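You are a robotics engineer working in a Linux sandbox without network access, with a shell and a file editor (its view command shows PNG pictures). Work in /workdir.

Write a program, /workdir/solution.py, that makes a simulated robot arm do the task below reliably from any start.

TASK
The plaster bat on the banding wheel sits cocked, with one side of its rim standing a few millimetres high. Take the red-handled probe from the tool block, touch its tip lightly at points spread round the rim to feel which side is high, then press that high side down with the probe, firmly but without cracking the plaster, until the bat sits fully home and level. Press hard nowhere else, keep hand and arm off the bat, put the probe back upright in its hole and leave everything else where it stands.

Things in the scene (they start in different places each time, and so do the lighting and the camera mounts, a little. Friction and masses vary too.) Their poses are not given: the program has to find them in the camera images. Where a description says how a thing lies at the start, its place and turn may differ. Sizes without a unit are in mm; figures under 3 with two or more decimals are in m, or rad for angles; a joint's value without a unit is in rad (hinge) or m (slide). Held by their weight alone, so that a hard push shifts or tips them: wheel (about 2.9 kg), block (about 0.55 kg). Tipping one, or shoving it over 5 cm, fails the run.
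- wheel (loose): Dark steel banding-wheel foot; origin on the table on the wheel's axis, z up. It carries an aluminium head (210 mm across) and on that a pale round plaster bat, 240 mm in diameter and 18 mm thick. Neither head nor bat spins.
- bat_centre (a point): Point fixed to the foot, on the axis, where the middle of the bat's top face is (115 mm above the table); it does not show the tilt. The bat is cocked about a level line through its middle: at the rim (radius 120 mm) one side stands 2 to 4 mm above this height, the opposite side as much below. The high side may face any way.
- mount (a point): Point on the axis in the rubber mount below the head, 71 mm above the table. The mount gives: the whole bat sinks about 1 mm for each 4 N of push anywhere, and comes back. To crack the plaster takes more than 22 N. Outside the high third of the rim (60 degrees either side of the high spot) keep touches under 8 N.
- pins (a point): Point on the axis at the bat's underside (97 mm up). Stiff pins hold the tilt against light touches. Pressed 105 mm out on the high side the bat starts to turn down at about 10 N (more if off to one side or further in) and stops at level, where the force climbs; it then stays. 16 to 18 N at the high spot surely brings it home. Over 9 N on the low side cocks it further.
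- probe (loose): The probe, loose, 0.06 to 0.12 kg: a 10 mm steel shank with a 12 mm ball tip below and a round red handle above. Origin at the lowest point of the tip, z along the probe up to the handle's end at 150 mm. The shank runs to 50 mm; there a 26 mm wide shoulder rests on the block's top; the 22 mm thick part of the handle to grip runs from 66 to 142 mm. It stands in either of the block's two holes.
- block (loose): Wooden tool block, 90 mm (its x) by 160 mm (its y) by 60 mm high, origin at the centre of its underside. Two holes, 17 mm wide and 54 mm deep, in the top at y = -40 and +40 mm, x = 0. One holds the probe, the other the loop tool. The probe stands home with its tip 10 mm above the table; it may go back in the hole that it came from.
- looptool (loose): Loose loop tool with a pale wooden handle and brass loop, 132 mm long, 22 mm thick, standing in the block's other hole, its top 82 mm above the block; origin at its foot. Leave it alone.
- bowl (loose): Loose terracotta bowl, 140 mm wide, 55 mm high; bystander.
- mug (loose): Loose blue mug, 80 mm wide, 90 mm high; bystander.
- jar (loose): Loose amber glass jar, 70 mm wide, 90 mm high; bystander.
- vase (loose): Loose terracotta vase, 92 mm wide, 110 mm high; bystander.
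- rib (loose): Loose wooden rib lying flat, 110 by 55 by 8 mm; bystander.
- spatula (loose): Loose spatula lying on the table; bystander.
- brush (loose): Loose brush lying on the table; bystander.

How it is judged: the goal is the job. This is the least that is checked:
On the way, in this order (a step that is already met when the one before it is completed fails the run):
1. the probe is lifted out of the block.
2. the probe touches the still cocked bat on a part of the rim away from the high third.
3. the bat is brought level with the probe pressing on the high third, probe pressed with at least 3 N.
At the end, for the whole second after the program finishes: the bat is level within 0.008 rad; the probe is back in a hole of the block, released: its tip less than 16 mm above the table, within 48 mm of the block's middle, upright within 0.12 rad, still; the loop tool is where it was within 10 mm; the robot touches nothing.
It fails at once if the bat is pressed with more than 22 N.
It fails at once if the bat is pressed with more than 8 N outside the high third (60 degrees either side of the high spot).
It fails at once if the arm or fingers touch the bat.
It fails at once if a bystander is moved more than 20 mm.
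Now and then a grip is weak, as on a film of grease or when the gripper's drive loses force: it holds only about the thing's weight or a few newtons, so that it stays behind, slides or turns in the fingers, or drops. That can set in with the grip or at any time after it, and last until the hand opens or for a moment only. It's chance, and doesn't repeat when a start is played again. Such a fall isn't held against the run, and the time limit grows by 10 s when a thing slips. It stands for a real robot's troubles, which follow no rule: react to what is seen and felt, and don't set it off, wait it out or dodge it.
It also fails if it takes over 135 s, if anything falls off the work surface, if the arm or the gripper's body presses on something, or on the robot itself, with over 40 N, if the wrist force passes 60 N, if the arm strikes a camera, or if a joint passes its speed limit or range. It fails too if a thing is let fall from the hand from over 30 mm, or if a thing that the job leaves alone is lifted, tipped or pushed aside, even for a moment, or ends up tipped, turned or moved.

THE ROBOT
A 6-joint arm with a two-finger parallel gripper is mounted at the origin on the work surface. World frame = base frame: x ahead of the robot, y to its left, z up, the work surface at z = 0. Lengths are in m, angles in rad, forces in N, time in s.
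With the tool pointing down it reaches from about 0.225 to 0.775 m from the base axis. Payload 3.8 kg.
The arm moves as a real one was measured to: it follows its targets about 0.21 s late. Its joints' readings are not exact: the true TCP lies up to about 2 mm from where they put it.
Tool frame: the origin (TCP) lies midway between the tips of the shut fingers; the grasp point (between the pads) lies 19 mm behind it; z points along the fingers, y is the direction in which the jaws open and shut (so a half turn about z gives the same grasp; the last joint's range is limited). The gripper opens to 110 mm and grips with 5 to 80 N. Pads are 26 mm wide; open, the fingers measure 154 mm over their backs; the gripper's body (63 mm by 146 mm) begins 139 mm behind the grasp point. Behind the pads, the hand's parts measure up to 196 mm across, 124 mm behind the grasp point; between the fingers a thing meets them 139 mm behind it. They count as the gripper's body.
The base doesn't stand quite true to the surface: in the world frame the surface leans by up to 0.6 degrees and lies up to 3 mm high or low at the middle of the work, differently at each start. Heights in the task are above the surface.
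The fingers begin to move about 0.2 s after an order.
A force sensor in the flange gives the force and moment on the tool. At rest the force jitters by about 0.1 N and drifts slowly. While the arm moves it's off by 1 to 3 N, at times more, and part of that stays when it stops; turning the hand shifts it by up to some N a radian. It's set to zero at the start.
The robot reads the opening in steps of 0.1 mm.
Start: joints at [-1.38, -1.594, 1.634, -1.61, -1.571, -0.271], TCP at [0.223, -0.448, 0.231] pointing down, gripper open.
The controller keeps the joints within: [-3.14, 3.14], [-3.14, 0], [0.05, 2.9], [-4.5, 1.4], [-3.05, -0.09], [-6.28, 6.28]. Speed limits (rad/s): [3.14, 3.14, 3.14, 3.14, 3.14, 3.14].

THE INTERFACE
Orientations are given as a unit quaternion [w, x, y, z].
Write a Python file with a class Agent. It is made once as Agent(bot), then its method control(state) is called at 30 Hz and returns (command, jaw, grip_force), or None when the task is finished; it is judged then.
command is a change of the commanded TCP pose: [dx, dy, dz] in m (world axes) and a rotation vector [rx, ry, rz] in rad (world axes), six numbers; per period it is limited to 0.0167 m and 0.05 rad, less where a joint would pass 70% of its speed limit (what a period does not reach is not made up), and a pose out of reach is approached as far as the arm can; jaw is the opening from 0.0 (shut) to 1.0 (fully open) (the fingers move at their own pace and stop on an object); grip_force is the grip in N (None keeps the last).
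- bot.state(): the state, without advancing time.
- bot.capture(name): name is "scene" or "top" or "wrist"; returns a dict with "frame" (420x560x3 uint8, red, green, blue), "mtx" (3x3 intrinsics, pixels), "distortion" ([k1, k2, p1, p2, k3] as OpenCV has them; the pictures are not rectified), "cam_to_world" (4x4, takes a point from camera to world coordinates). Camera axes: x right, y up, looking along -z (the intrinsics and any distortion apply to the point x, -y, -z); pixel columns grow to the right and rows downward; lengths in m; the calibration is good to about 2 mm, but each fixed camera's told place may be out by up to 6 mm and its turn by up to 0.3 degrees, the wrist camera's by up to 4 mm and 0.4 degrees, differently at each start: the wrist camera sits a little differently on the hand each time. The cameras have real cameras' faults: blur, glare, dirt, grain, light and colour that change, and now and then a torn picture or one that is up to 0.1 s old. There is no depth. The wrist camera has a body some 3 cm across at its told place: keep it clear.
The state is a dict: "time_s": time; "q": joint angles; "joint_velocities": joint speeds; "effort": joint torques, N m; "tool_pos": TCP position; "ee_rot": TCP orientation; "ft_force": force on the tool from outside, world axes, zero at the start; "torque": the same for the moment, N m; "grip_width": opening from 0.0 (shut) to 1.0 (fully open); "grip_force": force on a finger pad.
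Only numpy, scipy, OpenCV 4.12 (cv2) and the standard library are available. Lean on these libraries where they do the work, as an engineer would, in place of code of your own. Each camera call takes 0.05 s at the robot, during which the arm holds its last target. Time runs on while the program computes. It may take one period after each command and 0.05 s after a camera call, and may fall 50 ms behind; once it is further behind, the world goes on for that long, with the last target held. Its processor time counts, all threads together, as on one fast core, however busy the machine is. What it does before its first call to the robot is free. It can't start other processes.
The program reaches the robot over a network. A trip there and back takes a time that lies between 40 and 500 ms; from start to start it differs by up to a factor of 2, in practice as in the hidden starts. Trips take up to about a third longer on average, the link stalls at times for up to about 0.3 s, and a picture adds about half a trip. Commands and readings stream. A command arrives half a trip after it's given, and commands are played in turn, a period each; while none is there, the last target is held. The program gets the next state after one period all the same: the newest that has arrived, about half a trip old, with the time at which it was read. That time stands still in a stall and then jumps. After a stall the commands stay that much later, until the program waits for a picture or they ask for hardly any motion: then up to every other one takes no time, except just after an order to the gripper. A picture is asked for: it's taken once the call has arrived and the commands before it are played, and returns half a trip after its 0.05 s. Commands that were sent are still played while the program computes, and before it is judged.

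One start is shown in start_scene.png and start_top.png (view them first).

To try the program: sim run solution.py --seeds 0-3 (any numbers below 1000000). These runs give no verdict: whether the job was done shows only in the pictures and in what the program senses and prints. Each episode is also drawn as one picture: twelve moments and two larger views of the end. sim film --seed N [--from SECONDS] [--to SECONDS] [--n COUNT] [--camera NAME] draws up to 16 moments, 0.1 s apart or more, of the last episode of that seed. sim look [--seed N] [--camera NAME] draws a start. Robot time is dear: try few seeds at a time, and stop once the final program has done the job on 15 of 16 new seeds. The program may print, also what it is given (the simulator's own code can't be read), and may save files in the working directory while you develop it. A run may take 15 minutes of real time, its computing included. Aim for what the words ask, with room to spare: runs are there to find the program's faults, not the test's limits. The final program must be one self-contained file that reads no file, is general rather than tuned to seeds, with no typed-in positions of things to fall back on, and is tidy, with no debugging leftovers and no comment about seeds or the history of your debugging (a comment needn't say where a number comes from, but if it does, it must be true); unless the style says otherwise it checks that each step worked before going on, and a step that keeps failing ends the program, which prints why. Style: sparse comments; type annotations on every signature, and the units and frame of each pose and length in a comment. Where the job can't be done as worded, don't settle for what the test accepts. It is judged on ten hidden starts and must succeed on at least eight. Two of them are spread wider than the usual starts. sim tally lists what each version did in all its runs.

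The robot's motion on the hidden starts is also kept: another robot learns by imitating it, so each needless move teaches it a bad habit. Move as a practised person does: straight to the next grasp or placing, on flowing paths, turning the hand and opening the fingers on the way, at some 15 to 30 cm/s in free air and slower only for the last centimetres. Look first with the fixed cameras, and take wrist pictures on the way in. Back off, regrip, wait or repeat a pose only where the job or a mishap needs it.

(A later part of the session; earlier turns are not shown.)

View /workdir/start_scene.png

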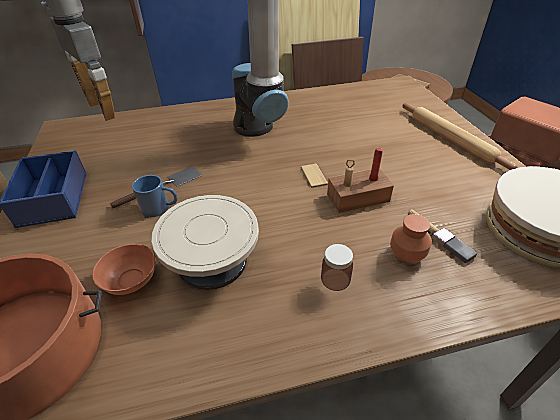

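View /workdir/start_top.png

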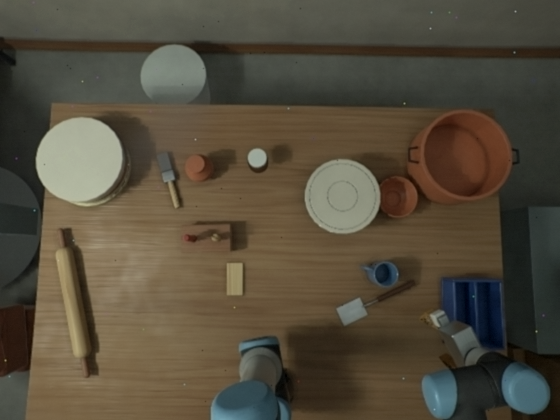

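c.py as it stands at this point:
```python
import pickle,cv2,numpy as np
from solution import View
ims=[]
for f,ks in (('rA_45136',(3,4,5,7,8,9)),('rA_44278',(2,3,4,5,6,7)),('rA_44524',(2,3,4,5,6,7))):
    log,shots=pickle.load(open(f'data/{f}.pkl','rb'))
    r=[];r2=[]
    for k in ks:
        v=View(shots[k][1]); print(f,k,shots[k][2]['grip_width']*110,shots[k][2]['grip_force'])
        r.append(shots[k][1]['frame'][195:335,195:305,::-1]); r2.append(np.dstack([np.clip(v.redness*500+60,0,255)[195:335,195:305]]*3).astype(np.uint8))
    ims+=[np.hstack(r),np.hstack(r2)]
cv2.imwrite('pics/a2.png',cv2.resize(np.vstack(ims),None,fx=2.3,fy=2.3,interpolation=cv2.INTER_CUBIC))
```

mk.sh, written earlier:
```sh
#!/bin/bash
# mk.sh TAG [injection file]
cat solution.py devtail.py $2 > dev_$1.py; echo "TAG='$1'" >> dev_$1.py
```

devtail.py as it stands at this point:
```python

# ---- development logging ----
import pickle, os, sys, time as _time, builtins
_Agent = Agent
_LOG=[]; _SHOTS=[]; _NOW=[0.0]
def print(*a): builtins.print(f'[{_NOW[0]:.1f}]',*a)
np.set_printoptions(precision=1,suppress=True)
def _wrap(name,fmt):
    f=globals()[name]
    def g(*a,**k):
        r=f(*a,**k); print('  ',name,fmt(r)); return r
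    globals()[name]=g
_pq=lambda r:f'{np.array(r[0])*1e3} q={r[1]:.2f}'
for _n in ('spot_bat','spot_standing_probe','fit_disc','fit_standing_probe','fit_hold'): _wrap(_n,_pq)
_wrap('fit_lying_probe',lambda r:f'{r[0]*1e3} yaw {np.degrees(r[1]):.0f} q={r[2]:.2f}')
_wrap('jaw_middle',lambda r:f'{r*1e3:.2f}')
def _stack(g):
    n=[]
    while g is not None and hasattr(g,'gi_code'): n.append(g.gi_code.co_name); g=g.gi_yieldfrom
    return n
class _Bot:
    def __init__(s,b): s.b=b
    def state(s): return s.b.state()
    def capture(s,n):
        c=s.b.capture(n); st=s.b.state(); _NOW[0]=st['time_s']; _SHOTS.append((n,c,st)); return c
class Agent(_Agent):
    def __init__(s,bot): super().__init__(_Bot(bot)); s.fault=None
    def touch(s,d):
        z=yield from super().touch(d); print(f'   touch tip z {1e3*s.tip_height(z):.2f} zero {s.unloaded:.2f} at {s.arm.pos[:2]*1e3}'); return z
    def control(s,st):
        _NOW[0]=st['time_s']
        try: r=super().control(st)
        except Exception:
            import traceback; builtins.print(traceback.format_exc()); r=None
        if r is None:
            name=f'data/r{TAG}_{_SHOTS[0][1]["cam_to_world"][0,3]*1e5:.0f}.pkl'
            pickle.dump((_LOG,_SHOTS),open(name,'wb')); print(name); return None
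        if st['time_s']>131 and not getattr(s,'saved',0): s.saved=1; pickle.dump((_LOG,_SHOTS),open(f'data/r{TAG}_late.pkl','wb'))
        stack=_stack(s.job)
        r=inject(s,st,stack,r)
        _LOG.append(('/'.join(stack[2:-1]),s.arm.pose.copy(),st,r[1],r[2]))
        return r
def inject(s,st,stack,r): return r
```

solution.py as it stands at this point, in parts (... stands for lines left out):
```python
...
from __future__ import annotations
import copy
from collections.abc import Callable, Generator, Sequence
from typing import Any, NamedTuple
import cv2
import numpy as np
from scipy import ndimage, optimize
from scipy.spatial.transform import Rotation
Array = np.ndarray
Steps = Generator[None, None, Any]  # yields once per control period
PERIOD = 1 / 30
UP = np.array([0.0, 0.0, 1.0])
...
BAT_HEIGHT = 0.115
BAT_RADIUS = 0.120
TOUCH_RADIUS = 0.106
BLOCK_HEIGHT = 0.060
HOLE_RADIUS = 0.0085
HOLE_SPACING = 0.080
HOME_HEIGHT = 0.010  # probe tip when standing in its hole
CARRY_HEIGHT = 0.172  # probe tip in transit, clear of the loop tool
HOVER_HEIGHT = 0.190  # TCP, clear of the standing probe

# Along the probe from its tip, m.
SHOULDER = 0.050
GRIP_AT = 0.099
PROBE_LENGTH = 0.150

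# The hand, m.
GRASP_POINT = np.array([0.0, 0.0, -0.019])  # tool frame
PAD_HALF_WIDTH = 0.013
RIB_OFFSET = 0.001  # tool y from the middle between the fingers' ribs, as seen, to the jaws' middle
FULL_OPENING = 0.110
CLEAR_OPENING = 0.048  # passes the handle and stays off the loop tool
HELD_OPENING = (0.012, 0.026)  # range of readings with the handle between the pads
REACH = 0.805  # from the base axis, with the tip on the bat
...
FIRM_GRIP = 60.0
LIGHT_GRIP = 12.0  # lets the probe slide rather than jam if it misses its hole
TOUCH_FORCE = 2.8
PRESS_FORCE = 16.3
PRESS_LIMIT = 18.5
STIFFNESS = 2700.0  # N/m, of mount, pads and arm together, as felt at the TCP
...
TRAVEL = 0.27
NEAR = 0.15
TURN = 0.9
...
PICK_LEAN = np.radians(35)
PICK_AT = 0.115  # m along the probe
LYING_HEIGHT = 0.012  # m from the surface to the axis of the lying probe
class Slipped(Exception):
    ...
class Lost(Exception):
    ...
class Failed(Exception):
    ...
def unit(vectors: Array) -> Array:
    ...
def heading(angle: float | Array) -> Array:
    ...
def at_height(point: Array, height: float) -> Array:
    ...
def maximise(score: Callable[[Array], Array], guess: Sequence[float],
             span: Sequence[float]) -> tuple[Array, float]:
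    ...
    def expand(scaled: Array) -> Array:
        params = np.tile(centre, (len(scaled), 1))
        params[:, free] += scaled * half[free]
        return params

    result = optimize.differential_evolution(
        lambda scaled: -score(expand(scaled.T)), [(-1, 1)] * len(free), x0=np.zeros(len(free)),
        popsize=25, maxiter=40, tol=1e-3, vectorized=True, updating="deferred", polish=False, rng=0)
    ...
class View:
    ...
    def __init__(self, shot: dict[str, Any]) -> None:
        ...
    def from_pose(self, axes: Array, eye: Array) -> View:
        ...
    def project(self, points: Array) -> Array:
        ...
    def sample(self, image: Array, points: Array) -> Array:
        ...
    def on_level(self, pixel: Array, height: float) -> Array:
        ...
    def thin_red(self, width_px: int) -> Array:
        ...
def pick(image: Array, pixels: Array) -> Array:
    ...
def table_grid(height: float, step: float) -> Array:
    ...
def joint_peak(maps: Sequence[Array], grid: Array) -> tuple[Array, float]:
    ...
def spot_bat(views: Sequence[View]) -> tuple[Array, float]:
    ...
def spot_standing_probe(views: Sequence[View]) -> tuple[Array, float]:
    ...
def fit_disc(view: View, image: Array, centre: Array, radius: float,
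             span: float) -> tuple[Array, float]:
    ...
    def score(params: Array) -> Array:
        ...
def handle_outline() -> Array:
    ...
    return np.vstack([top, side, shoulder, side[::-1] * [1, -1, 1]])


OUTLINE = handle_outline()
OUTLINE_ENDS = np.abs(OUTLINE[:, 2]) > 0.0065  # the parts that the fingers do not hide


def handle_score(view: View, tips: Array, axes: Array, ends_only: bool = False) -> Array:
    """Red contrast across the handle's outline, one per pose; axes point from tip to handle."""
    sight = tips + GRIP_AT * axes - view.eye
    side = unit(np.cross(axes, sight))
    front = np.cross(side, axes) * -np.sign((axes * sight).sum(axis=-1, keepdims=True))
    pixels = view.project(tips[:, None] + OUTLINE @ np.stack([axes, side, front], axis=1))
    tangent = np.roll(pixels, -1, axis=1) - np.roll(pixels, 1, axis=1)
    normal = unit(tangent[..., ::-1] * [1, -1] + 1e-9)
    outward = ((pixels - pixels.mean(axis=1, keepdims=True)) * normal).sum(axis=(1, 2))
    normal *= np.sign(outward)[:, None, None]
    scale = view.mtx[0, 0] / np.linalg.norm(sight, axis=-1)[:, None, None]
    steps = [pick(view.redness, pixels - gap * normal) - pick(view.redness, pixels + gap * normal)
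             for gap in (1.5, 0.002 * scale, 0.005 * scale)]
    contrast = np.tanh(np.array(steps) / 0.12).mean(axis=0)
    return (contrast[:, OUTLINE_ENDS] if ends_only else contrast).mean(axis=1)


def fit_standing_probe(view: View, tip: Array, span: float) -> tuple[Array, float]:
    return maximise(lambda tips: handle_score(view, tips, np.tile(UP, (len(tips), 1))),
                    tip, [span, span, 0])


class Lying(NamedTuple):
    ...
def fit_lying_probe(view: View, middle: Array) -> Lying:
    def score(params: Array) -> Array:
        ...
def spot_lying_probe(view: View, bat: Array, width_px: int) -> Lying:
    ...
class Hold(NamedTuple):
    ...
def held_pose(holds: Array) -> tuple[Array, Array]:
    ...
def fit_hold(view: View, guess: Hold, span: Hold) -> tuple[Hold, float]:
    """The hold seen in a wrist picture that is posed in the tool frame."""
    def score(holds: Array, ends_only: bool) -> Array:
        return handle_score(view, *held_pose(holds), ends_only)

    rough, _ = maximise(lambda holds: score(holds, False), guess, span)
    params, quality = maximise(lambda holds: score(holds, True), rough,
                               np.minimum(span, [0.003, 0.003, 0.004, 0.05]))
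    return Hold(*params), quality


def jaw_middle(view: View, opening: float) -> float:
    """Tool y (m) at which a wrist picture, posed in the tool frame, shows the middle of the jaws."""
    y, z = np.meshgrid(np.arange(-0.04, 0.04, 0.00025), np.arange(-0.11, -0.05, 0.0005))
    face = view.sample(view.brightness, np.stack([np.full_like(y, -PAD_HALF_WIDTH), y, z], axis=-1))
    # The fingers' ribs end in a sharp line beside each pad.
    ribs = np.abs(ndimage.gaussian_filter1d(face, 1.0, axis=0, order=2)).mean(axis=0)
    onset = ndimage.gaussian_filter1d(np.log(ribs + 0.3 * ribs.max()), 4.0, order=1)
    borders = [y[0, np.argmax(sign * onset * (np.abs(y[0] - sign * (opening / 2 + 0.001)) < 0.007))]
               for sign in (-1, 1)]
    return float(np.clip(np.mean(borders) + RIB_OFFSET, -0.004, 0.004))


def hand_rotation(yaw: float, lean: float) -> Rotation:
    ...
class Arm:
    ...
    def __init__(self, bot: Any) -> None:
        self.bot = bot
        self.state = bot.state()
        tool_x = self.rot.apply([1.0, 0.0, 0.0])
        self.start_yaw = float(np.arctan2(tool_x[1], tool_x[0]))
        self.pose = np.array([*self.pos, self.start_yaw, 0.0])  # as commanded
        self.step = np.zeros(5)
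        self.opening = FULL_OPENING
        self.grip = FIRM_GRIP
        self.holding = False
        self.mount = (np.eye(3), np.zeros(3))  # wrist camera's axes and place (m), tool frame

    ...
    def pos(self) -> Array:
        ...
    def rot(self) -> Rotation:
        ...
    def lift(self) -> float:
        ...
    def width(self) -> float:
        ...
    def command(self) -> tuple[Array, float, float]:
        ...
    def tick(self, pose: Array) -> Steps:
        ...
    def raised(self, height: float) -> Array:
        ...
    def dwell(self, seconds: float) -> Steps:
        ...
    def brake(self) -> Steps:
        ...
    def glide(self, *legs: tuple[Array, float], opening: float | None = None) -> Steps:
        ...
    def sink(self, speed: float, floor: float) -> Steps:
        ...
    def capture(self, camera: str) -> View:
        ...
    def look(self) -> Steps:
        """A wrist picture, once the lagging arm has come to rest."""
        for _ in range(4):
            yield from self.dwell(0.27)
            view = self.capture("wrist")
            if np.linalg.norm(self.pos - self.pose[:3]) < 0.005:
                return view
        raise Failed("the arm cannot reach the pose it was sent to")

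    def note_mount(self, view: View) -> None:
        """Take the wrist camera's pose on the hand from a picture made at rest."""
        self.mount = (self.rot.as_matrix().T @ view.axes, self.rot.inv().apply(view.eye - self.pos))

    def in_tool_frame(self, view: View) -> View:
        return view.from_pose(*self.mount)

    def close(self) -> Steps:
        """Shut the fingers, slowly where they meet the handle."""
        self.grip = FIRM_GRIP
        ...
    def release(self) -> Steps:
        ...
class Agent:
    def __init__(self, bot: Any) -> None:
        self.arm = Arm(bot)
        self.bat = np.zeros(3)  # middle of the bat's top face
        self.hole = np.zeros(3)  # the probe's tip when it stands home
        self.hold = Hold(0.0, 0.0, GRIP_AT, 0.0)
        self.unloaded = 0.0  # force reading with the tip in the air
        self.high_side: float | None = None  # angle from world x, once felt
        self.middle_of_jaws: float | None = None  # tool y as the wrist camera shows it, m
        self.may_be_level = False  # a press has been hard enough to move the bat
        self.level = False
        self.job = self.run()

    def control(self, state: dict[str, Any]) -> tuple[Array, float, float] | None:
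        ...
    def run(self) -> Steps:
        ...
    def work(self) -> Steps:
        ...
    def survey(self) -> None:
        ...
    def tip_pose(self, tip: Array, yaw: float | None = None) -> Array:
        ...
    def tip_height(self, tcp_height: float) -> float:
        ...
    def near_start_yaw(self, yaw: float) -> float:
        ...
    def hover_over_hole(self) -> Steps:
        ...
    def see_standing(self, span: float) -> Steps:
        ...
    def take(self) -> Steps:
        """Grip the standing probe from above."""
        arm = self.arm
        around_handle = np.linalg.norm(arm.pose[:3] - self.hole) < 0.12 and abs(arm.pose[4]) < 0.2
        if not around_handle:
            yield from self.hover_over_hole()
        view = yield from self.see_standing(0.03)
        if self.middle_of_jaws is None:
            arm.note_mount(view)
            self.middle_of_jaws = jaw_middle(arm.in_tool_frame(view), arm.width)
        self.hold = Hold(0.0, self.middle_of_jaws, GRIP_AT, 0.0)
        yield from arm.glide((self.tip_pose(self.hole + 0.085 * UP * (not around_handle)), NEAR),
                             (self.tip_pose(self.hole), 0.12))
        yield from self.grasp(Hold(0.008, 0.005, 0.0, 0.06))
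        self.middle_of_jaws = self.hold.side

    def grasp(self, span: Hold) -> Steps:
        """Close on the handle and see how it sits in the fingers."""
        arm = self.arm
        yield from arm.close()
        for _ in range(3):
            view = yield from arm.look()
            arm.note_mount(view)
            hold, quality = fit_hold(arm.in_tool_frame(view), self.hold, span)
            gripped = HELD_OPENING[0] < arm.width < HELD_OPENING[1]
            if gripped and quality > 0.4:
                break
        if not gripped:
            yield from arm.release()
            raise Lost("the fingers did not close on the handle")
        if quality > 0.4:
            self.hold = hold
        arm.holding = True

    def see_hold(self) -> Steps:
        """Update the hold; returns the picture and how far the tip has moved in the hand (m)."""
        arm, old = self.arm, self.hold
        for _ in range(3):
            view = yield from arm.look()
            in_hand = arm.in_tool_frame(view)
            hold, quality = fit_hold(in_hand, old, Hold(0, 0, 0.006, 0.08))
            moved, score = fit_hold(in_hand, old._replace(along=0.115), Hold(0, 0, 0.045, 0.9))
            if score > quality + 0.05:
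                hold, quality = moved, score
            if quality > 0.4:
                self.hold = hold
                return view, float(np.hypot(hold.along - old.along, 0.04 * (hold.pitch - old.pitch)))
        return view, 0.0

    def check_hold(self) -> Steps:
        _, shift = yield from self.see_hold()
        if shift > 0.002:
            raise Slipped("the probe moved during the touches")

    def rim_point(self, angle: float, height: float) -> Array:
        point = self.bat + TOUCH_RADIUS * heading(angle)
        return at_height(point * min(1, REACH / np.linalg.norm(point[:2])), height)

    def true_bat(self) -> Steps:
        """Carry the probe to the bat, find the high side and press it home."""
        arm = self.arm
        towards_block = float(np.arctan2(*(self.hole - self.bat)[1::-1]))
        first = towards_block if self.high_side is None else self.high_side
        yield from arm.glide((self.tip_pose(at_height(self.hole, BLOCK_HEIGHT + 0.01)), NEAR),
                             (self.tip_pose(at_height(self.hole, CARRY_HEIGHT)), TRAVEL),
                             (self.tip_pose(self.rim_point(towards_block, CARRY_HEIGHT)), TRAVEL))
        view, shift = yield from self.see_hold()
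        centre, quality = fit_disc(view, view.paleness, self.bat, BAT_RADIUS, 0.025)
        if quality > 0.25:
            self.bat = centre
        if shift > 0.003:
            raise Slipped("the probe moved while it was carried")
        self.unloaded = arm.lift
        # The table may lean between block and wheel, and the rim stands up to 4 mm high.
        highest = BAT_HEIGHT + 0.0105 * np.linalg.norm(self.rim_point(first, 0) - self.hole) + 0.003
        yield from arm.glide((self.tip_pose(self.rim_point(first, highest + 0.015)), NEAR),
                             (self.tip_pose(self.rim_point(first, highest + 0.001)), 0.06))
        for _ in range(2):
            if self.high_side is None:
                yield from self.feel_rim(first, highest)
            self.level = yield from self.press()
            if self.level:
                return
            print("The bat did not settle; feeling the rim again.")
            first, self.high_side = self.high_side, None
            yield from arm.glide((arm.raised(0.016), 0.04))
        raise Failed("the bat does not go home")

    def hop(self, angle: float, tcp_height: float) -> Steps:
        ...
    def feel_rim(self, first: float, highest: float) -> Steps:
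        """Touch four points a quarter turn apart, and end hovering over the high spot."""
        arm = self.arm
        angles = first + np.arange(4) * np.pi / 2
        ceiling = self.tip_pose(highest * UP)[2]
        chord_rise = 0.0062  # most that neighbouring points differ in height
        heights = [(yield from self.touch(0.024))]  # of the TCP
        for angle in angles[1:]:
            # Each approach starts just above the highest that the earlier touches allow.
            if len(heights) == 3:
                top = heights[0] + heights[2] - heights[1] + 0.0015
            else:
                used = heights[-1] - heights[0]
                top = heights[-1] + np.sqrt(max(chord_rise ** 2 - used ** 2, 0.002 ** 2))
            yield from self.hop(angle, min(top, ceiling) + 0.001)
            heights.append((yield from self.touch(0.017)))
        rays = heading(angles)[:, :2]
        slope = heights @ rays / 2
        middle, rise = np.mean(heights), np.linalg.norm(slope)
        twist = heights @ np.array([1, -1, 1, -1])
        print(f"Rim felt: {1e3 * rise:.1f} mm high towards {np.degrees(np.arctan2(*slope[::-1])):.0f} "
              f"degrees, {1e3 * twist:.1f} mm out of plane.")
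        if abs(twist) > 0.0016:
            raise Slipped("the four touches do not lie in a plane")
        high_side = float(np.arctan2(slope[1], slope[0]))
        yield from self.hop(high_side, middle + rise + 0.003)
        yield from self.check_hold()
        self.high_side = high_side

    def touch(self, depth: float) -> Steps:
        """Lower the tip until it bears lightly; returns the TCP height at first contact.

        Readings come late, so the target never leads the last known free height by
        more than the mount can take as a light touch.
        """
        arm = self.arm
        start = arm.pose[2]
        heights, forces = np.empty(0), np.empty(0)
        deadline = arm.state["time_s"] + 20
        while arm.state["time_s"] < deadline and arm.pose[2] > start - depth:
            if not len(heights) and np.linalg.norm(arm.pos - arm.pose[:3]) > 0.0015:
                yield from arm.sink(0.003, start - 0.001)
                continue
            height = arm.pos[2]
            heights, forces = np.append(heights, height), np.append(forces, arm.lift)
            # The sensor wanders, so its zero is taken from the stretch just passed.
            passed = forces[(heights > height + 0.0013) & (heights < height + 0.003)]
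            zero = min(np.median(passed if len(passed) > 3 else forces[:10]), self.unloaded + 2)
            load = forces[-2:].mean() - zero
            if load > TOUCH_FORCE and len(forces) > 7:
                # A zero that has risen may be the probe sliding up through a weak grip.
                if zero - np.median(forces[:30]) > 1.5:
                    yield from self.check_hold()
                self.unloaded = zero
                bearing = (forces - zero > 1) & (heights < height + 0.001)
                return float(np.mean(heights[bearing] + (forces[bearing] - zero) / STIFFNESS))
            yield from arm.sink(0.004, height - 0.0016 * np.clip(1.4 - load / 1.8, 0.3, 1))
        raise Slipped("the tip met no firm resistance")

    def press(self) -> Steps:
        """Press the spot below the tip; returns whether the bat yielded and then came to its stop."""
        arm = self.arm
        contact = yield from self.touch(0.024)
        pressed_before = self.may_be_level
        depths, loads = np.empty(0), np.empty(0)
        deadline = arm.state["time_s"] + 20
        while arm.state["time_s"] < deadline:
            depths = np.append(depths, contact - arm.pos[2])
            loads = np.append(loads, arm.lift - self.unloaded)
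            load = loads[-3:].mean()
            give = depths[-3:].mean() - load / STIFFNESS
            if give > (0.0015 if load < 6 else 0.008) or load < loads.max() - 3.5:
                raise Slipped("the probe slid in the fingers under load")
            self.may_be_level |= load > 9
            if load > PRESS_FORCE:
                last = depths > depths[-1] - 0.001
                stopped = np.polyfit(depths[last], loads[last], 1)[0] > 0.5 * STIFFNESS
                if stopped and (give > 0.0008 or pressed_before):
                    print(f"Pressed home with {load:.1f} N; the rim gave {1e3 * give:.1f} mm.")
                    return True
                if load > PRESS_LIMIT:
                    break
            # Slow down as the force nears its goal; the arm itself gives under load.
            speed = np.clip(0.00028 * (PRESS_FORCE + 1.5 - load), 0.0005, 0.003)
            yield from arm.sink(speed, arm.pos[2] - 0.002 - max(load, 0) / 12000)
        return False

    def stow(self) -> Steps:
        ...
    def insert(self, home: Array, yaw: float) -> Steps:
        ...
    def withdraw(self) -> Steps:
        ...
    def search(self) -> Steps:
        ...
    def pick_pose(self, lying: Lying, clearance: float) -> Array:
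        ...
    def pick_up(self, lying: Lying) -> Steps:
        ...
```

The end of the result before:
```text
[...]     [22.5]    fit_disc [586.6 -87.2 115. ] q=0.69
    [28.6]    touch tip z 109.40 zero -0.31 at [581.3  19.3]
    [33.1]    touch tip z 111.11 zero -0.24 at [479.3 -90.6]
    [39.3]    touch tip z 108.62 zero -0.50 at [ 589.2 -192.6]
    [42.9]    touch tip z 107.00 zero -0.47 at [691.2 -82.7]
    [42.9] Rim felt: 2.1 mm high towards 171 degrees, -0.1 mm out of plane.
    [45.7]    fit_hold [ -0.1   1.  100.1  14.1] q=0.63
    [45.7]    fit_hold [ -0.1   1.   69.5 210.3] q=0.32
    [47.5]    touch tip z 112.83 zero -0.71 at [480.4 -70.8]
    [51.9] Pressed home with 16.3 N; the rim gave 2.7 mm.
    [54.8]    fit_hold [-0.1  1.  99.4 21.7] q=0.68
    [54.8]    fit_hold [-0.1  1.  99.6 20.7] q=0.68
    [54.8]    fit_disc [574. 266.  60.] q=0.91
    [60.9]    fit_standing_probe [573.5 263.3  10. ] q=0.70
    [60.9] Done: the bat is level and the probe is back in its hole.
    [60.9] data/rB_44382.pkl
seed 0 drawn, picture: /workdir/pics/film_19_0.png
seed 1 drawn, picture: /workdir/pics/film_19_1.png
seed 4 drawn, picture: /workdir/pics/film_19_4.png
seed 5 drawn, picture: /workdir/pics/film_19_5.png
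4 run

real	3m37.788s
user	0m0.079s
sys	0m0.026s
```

```bash
cd /workdir; cat > c.py <<'E'
import pickle,cv2,numpy as np
from solution import View
ims=[]
for f,ks in (('rB_44382',(3,4,5,8,9,10)),('rB_44432',(2,3,4,5,6,7))):
    log,shots=pickle.load(open(f'data/{f}.pkl','rb'))
    r=[];r2=[];r3=[]
    for k in ks:
        v=View(shots[k][1])
        r.append(shots[k][1]['frame'][185:335,195:305,::-1]); r2.append(np.dstack([np.clip(v.redness*500+60,0,255)[185:335,195:305]]*3).astype(np.uint8))
    ims+=[np.hstack(r),np.hstack(r2)]
cv2.imwrite('pics/a2.png',cv2.resize(np.vstack(ims),None,fx=2.6,fy=2.6,interpolation=cv2.INTER_CUBIC))
E
python3 c.py
```

View /workdir/pics/a2.png

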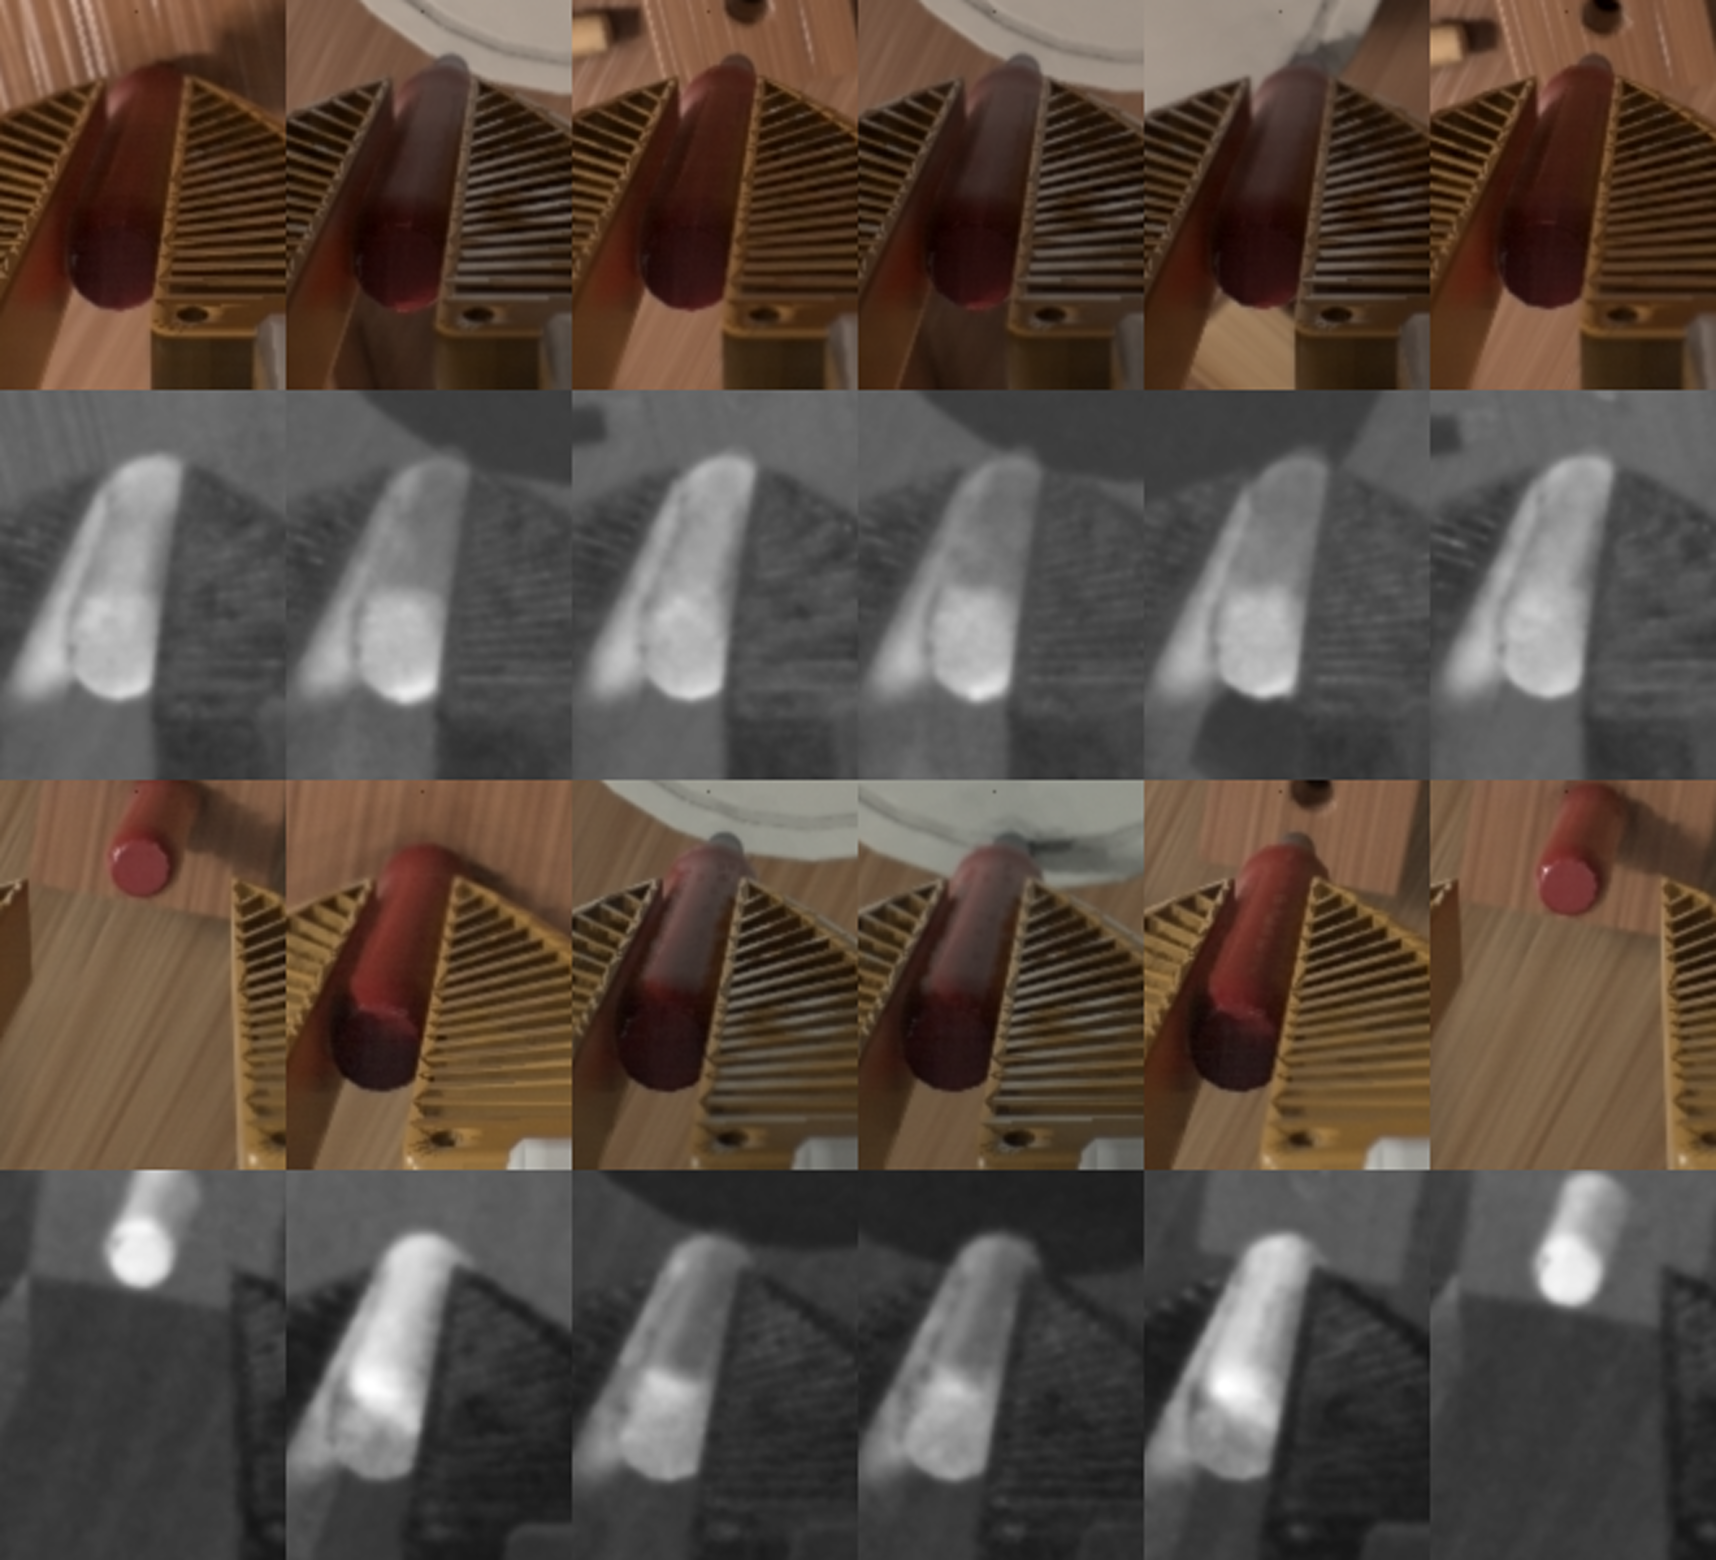

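```bash
cd /workdir; cat > h.py <<'E'
import pickle,glob,sys,numpy as np
import solution as S
from solution import *
np.set_printoptions(precision=1,suppress=True,linewidth=200)
AX=np.array([[0.0006,-0.9771,-0.2128],[-1,-0.0007,0.0002],[-0.0003,0.2128,-0.9771]])*[1,-1,-1]; EYE=np.array([-0.0706,-0.0181,-0.2216])
def ends(v,h):
    t,a=held_pose(np.array(h)); return v.project(t+np.array([[0.15],[0.05]])*a)[:,1]
for f in sorted(glob.glob(sys.argv[1])):
    log,shots=pickle.load(open(f,'rb')); ref=None; out=[]
    for n,c,st in shots:
        if n!='wrist': continue
        v=View(c).from_pose(AX,EYE)
        if st['grip_width']>0.25:
            if not out: out.append(f'jaw {1e3*jaw_middle(v,st["grip_width"]*0.11):.1f}')
            ref=None; continue
        if ref is None: ref,q=fit_hold(v,Hold(0,0.001,GRIP_AT,0),Hold(0.008,0.005,0,0.06)); out.append(f'| side {ref.side*1e3:.1f} q{q:.2f}'); continue
        h,q=fit_hold(v,ref,Hold(0,0,0.006,0.08)); out.append(f'{ends(v,h)-ends(v,ref)}{q:.2f}')
    print(f,*out)
E
python3 h.py 'data/r[AB]_*'; cp solution.py sol_bak.py
python3 - <<'E'
s=open('/workdir/solution.py').read()
a=s.index("    steps = [pick(view.redness"); b=s.index("def fit_standing_probe")
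s=s[:a]+'''    gaps = (1.2, 2.2) if ends_only else (1.5, 0.002 * scale, 0.005 * scale)  # pixels
    steps = [pick(view.redness, pixels - gap * normal) - pick(view.redness, pixels + gap * normal)
             for gap in gaps]
    contrast = np.tanh(np.array(steps) / 0.12).mean(axis=0)
    return (contrast[:, OUTLINE_ENDS] if ends_only else contrast).mean(axis=1)


'''+s[b:]
open('/workdir/solution.py','w').write(s)
E
echo; python3 h.py 'data/r[AB]_*'
```

```text
data/rA_44278.pkl jaw 0.1 | side -0.8 q0.76 [ 0.2 -0.6]0.63 [-0.2  0.4]0.83 [-0.3  0.2]0.83
data/rA_44524.pkl jaw 1.4 | side 0.9 q0.80 [-0.7 -0. ]0.75 [-1.   0.8]0.89 [-0.6  0.4]0.81
data/rA_45136.pkl jaw -0.4 | side 0.2 q0.74 [-0.3  0. ]0.72 [-0.5  0.5]0.90 | side -0.3 q0.76 [-0.5  0.7]0.74 [-0.6  0.9]0.91 | side 0.1 q0.72 [-0.3 -0. ]0.74 [-0.3 -0. ]0.91 | side 0.1 q0.77 [-0.5  0.2]0.73 [-0.5  0.4]0.91 | side 0.1 q0.76 [-0.2  0.1]0.74 [-0.5  0.5]0.80 [-0.2  0.1]0.91 | side -0.2 q0.75 [-0.3  0.2]0.73 [-0.4  0.3]0.91
data/rB_44230.pkl jaw 1.6 | side 1.5 q0.78 [-0.5 -0.2]0.73 [-0.5  0.2]0.71 [-0.2 -0.2]0.77
data/rB_44382.pkl jaw 1.1 | side 1.0 q0.70 [ 1.4 -4.3]0.59 [ 0.2 -0.9]0.68 | side 1.0 q0.69 [ 1.3 -3.5]0.59 [ 0.1 -1.2]0.63 [-0.2 -0.4]0.68
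data/rB_44432.pkl jaw 2.8 | side 3.4 q0.75 [ 0.2 -0.2]0.73 [-0.  0.]0.77 [ 0.2 -0.1]0.71
data/rB_45136.pkl jaw -0.4 | side 0.2 q0.74 [-0.2  0.5]0.72 [-0.6  1.2]0.79 [-0.4  0.8]0.90

data/rA_44278.pkl jaw 0.1 | side -0.7 q0.65 [-0.1 -0.2]0.53 [-0.1  0.5]0.73 [-0.3  0.4]0.73
data/rA_44524.pkl jaw 1.4 | side 0.9 q0.66 [-0.7  0.4]0.63 [-0.7  0.8]0.80 [-0.6  0.5]0.70
data/rA_45136.pkl jaw -0.4 | side -0.1 q0.60 [-0.5  0.5]0.61 [-0.7  0.7]0.82 | side -0.3 q0.62 [-0.5  0.6]0.62 [-0.6  0.6]0.82 | side 0.1 q0.58 [-0.4  0.2]0.63 [-0.5  0.2]0.81 | side -0.1 q0.63 [-0.5  0.3]0.63 [-0.4  0.3]0.82 | side -0.1 q0.63 [-0.1  0.3]0.64 [-0.6  0.6]0.70 [-0.3  0.4]0.82 | side -0.3 q0.61 [-0.3  0.8]0.62 [-0.3  0.5]0.82
data/rB_44230.pkl jaw 1.6 | side 1.5 q0.63 [-0.6 -0. ]0.58 [-1.1  0.2]0.54 [-0.4  0. ]0.63
data/rB_44382.pkl jaw 1.1 | side 1.0 q0.54 [ 1.6 -4.4]0.41 [ 0.1 -0.4]0.53 | side 1.0 q0.53 [ 0.9 -2.1]0.41 [ 0.  -0.7]0.49 [-0.2 -0.3]0.53
data/rB_44432.pkl jaw 2.8 | side 3.2 q0.65 [ 0.3 -0. ]0.62 [-0.   0.2]0.66 [0.3 0. ]0.62
data/rB_45136.pkl jaw -0.4 | side -0.1 q0.60 [-0.3  0.5]0.62 [-0.3  1. ]0.69 [-0.3  0.7]0.80
```

```bash
cd /workdir; cp sol_bak.py solution.py; python3 - <<'E'
s=open('solution.py').read()
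def rep(a,b):
    global s
    assert s.count(a)==1,(s.count(a),a)
    s=s.replace(a,b)
rep("popsize=25, maxiter=40, tol=1e-3, vectorized=True, updating=\"deferred\", polish=False, rng=0)","popsize=140 // len(free), maxiter=40, tol=1e-3, vectorized=True, updating=\"deferred\",\n        polish=False, rng=0)")
rep("def handle_score(view: View, tips: Array, axes: Array, ends_only: bool = False) -> Array:","def handle_score(view: View, tips: Array, axes: Array, side_weight: float = 1.0) -> Array:")
rep("    return (contrast[:, OUTLINE_ENDS] if ends_only else contrast).mean(axis=1)","    return np.average(contrast, axis=1, weights=np.where(OUTLINE_ENDS, 1.0, side_weight))")
i=s.index("    def score(holds: Array, ends_only"); j=s.index("def jaw_middle")
s=s[:i]+'''    rough, _ = maximise(lambda holds: handle_score(view, *held_pose(holds), 0.3), guess, span)
    params, quality = maximise(lambda holds: handle_score(view, *held_pose(holds), 0.0), rough,
                               np.minimum(span, [0.003, 0.003, 0.004, 0.05]))
    return Hold(*params), quality


def holds_differ(view: View, first: Hold, second: Hold) -> bool:
    """Whether the handle's ends lie further apart in the picture than the fit's scatter."""
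    tips, axes = held_pose(np.array([first, second]))
    top, shoulder = (np.linalg.norm(np.diff(view.project(tips + along * axes), axis=0))
                     for along in (PROBE_LENGTH, SHOULDER))
    return bool(top > 2.5 or shoulder > 7)


'''+s[j:]
rep('''        self.mount = (np.eye(3), np.zeros(3))  # wrist camera's axes and place (m), tool frame
''','''        view = self.capture("wrist")
        # The wrist camera's axes and place (m) in the tool frame.
        self.mount = (self.rot.as_matrix().T @ view.axes, self.rot.inv().apply(view.eye - self.pos))
''')
i=s.index("    def note_mount"); j=s.index("    def in_tool_frame"); s=s[:i]+s[j:]
rep("            arm.note_mount(view)\n            self.middle","            self.middle")
rep("            arm.note_mount(view)\n","")
i=s.index("    def see_hold"); j=s.index("    def rim_point")
s=s[:i]+'''    def see_hold(self) -> Steps:
        """Update the hold; returns the picture and whether the probe has moved in the hand."""
        arm, old = self.arm, self.hold
        for confirming in (False, True, True):
            view = yield from arm.look()
            in_hand = arm.in_tool_frame(view)
            hold, quality = fit_hold(in_hand, old, Hold(0, 0, 0.006, 0.08))
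            if quality < 0.5 or holds_differ(in_hand, old, hold):
                far, score = fit_hold(in_hand, old._replace(along=0.118), Hold(0, 0, 0.042, 0.9))
                if score > quality + 0.08:
                    hold, quality = far, score
            moved = holds_differ(in_hand, old, hold)
            if quality > 0.4 and not moved:
                break
            if quality > 0.4 and confirming:  # one picture alone may be torn
                self.hold = hold
                return view, True
        return view, False

    def check_hold(self) -> Steps:
        _, moved = yield from self.see_hold()
        if moved:
            raise Slipped("the probe moved during the touches")

'''+s[j:]
rep("view, shift = yield from self.see_hold()\n        centre","view, moved = yield from self.see_hold()\n        centre")
rep("if shift > 0.003:","if moved:")
rep("GRIP_AT = 0.099","GRIP_AT = 0.101")
rep("- self.hole) + 0.003\n","- self.hole) + 0.002\n")
rep('''            if self.high_side is None:
                yield from self.feel_rim(first, highest)
            self.level = yield from self.press()
''','''            if self.high_side is None:
                contact = yield from self.feel_rim(first, highest)
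            else:
                contact = yield from self.touch(0.024)
            self.level = yield from self.press(contact)
''')
rep('''"""Touch four points a quarter turn apart, and end hovering over the high spot."""''','''"""Touch four points a quarter turn apart, then the high spot; returns the TCP height there."""''')
rep('''        yield from self.check_hold()
        self.high_side = high_side
''','''        yield from self.check_hold()
        contact = yield from self.touch(0.010)
        if abs(contact - middle - rise) > 0.0015:
            raise Slipped("the high spot is not at the height that the touches foretold")
        self.high_side = high_side
        return contact
''')
rep('''    def press(self) -> Steps:
        """Press the spot below the tip; returns whether the bat yielded and then came to its stop."""
        arm = self.arm
        contact = yield from self.touch(0.024)
''','''    def press(self, contact: float) -> Steps:
        """Press on from TCP height contact; returns whether the bat yielded and came to its stop."""
        arm = self.arm
''')
open('solution.py','w').write(s)
d=open('devtail.py').read()
d=d.replace('_SHOTS[0][1]','_SHOTS[1][1]')
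open('devtail.py','w').write(d)
E
cat > i1.py <<'E'
_I={'n':0}
def inject(s,st,stack,r):
    # drop in mid carry
    if 'true_bat' in stack and s.arm.pose[1]<0.17 and _I['n']<14:
        _I['n']+=1; return r[0],0.27,r[2]
    return r
E
cat > i2.py <<'E'
_I={'n':0,'h':0}
def inject(s,st,stack,r):
    # drop over the bat
    if 'hop' in stack: _I['h']+=1
    if _I['h']>30 and _I['n']<20:
        _I['n']+=1; return r[0],0.3,r[2]
    return r
E
cat > i3.py <<'E'
_I={'on':0,'w':0}
def inject(s,st,stack,r):
    # stays behind at the first grip; weak in the press later
    if _I['on']==0 and 'true_bat' in stack:
        if s.arm.pose[2]<0.2: return r[0],0.215,r[2]
        _I['on']=1
    if _I['w']==0 and 'press' in stack and st['ft_force'][2]>7: _I['w']=1
    if _I['w']==1:
        if 'release' in stack: _I['w']=2
        else: return r[0],0.0215/0.11,5
    return r
E
./mk.sh I1 i1.py; ./mk.sh I2 i2.py; ./mk.sh I3 i3.py
(sim run dev_I1.py --seeds 6 > o1.txt 2>&1 &  sim run dev_I2.py --seeds 7 > o2.txt 2>&1 & sim run dev_I3.py --seeds 8 > o3.txt 2>&1 & wait); cat o1.txt o2.txt o3.txt
```

```text
seed 6: ran (55.98 s, 1.7 s of it while the program computed)
  peaks (forces smoothed over 0.04 s; joint_speed as a share of its limit): {'wrist_N': 23.9, 'joint_speed': 0.39}
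  printed:
    [1.5]    spot_bat [ 645. -190.  115.] q=0.30
    [1.5]    spot_standing_probe [668. 272.  10.] q=0.15
    [6.0]    fit_standing_probe [662.4 269.   10. ] q=0.60
    [6.0]    jaw_middle 0.25
    [8.6]    fit_hold [ -0.1  -0.1 101.    1.3] q=0.72
    [11.1] Looking for the probe: the probe left the fingers.
    [13.1]    fit_standing_probe [650.4 264.4  10. ] q=0.06
    [13.1]    fit_lying_probe [646.9  16.6  12. ] yaw 263 q=1.03
    [13.1]    fit_lying_probe [ 584.8 -382.4   12. ] yaw 131 q=0.41
    [13.1]    fit_lying_probe [750.5 222.9  12. ] yaw 74 q=0.48
    [17.8]    fit_lying_probe [646.2  11.9  12. ] yaw 264 q=1.11
    [22.6]    fit_hold [  14.9    3.1  117.4 -850.4] q=0.67
    [30.7]    fit_hold [  14.9    3.1  119.7 -804.2] q=0.81
    [30.7]    fit_hold [  14.9    3.1  142.1 -558.6] q=0.72
    [31.6]    fit_hold [  14.9    3.1  119.6 -806.5] q=0.80
    [31.6]    fit_hold [  14.9    3.1  137.4 -595.8] q=0.72
    [34.1] The tip missed the hole.
    [35.8]    fit_hold [  14.9    3.1  117.1 -818. ] q=0.79
    [35.8]    fit_hold [  14.9    3.1  136.5 -580. ] q=0.74
    [36.7]    fit_hold [  14.9    3.1  117.  -819.1] q=0.80
    [36.7]    fit_hold [  14.9    3.1  138.8 -564.2] q=0.71
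    [38.8] The tip missed the hole.
    [40.6]    fit_hold [  14.9    3.1  113.7 -852.1] q=0.79
    [40.6]    fit_hold [  14.9    3.1  133.6 -587.5] q=0.73
    [41.5]    fit_hold [  14.9    3.1  114.5 -834.8] q=0.76
    [41.5]    fit_hold [  14.9    3.1  148.3 -476.9] q=0.68
    [43.6] The tip missed the hole.
    [45.4]    fit_hold [  14.9    3.1  108.6 -891.3] q=0.76
    [45.4]    fit_hold [  14.9    3.1  148.1 -437.7] q=0.69
    [46.3]    fit_hold [  14.9    3.1  110.9 -832.7] q=0.75
    [46.3]    fit_hold [  14.9    3.1  134.2 -536.7] q=0.72
    [48.5] The tip missed the hole.
    [50.3]    fit_hold [  14.9    3.1  107.8 -859.4] q=0.77
    [50.3]    fit_hold [  14.9    3.1  129.6 -549.7] q=0.73
    [51.2]    fit_hold [  14.9    3.1  107.  -887.4] q=0.76
    [51.2]    fit_hold [  14.9    3.1  133.6 -520.2] q=0.75
    [53.4] The tip missed the hole.
    [54.3] Stopped: the probe does not go into its hole.
    [54.3] data/rI1_47991.pkl
seed 6 drawn, picture: /workdir/pics/film_21_6.png
1 run
seed 7: ran (26.51 s, 0.66 s of it while the program computed)
  peaks (forces smoothed over 0.04 s; joint_speed as a share of its limit): {'wrist_N': 3.35, 'joint_speed': 0.28}
  printed:
    [1.8]    spot_bat [640. -35. 115.] q=0.30
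    [1.8]    spot_standing_probe [388. 244.  10.] q=0.21
    [5.9]    fit_standing_probe [389.1 238.2  10. ] q=0.76
    [5.9]    jaw_middle 2.50
    [8.6]    fit_hold [ -0.3   1.9 101.    3.4] q=0.80
    [11.8]    fit_hold [ -0.3   1.9 101.2   5.4] q=0.75
    [11.8]    fit_disc [641.3 -35.6 115. ] q=0.63
    [17.8]    touch tip z 111.58 zero -0.78 at [568.   41.6]
    [20.2] Looking for the probe: the probe left the fingers.
    [22.3]    fit_standing_probe [400.9 233.8  10. ] q=0.02
    [22.3]    fit_lying_probe [ 563.5 -160.7   12. ] yaw 96 q=1.05
    [22.3]    fit_lying_probe [ 439.6 -426.9   12. ] yaw 124 q=0.41
    [24.9]    fit_lying_probe [ 565.5 -160.5   12. ] yaw 96 q=0.82
    [24.9] Stopped: the probe lies too near the wheel to be taken without touching the bat.
    [24.9] data/rI2_42446.pkl
seed 7 drawn, picture: /workdir/pics/film_22_7.png
1 run
seed 8: ran (116.64 s, 1.91 s of it while the program computed)
  peaks (forces smoothed over 0.04 s; joint_speed as a share of its limit): {'wrist_N': 29.96, 'joint_speed': 0.43}
  printed:
    [1.1]    spot_bat [440. -70. 115.] q=0.30
    [1.1]    spot_standing_probe [516. 332.  10.] q=0.26
    [5.5]    fit_standing_probe [510.8 330.8  10. ] q=0.70
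    [5.5]    jaw_middle 2.50
    [7.9]    fit_hold [ -0.2   1.9 101.    4.7] q=0.75
    [9.2] Looking for the probe: the probe left the fingers.
    [10.9]    fit_standing_probe [511.3 330.2  10. ] q=0.75
    [12.8]    fit_standing_probe [510.1 330.1  10. ] q=0.71
    [15.2]    fit_hold [ -0.1   1.9 101.    5.8] q=0.76
    [18.3]    fit_hold [ -0.1   1.9 111.  -74.9] q=0.32
    [18.3]    fit_hold [ -0.1   1.9 136.   11.7] q=0.70
    [19.1]    fit_hold [ -0.1   1.9 111.  -71.8] q=0.31
    [19.1]    fit_hold [ -0.1   1.9 135.9  12.4] q=0.70
    [19.1]    fit_disc [429.3 -72.9 115. ] q=0.68
    [19.1] Going back for a fresh grip: the probe moved while it was carried.
    [21.8]    fit_hold [ -0.1   1.9 136.3  16.9] q=0.72
    [21.8]    fit_disc [510.  330.6  60. ] q=0.92
    [26.3]    fit_standing_probe [509.9 329.9  10. ] q=0.71
    [28.2]    fit_hold [ -0.    1.7 101.    1.4] q=0.74
    [31.4]    fit_hold [ -0.    1.7 101.1   7. ] q=0.70
    [31.4]    fit_disc [429.4 -72.8 115. ] q=0.70
    [34.5]    touch tip z 117.17 zero -0.62 at [448.8  30.2]
    [39.0]    touch tip z 114.89 zero -0.69 at [324.  -52.9]
    [44.2]    touch tip z 112.64 zero -0.75 at [ 407.2 -177.7]
    [47.7]    touch tip z 114.36 zero -0.90 at [531.9 -94.5]
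    [47.7] Rim felt: 2.3 mm high towards 85 degrees, 0.6 mm out of plane.
    [50.1]    fit_hold [ -0.    1.7 101.1  10.6] q=0.78
    [51.8]    touch tip z 117.06 zero -1.14 at [436.6  32. ]
    [53.2] Going back for a fresh grip: the probe slid in the fingers under load.
    [56.0]    fit_hold [ -0.    1.7 102.8 -45.8] q=0.02
    [56.0]    fit_hold [  -0.     1.7  135.5 -631.2] q=0.16
    [56.9]    fit_hold [ -0.    1.7 108.3 -99.5] q=0.02
    [56.9]    fit_hold [  -0.     1.7  136.1 -622.5] q=0.16
    [57.6]    fit_hold [ -0.    1.7 103.2 -38.2] q=0.02
    [57.6]    fit_hold [  -0.     1.7  137.  -616. ] q=0.16
    [57.6]    fit_disc [510.2 330.7  60. ] q=0.93
    [62.2]    fit_standing_probe [520.3 360.7  10. ] q=0.11
    [62.9]    fit_standing_probe [519.3 360.7  10. ] q=0.11
    [62.9] Looking for the probe: it does not stand in the block.
    [65.4]    fit_standing_probe [518.2 338.   10. ] q=0.02
    [65.4]    fit_lying_probe [450.8 208.4  12. ] yaw 94 q=1.13
    [65.4]    fit_lying_probe [324.8 376.2  12. ] yaw 325 q=0.22
    [67.7]    fit_lying_probe [455.1 208.5  12. ] yaw 94 q=1.17
    [76.1]    fit_hold [   6.     4.5  116.1 -861. ] q=0.84
    [81.1]    fit_hold [   6.     4.5  115.5 -873.7] q=0.77
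    [83.6] The tip missed the hole.
    [85.2]    fit_hold [   6.     4.5  113.2 -870.1] q=0.78
    [85.2]    fit_hold [   6.     4.5  113.1 -871.4] q=0.78
    [85.9]    fit_hold [   6.     4.5  113.3 -868.3] q=0.78
    [85.9]    fit_hold [   6.     4.5  113.3 -868.9] q=0.78
    [93.2]    fit_standing_probe [510.5 332.1  10. ] q=0.70
    [95.5]    fit_hold [ -0.    1.9 101.    1.1] q=0.75
    [98.7]    fit_hold [ -0.    1.9 101.4   5.5] q=0.70
    [98.7]    fit_disc [429.5 -72.9 115. ] q=0.70
    [101.9]    touch tip z 117.07 zero -0.76 at [436.5  31.8]
    [106.7] Pressed home with 16.3 N; the rim gave 2.9 mm.
    [109.5]    fit_hold [ -0.    1.9 100.9   7.3] q=0.78
    [109.5]    fit_disc [509.4 331.4  60. ] q=0.93
    [115.1]    fit_standing_probe [508.9 331.2  10. ] q=0.70
    [115.1] Done: the bat is level and the probe is back in its hole.
    [115.1] data/rI3_47006.pkl
seed 8 drawn, picture: /workdir/pics/film_20_8.png
1 run
```

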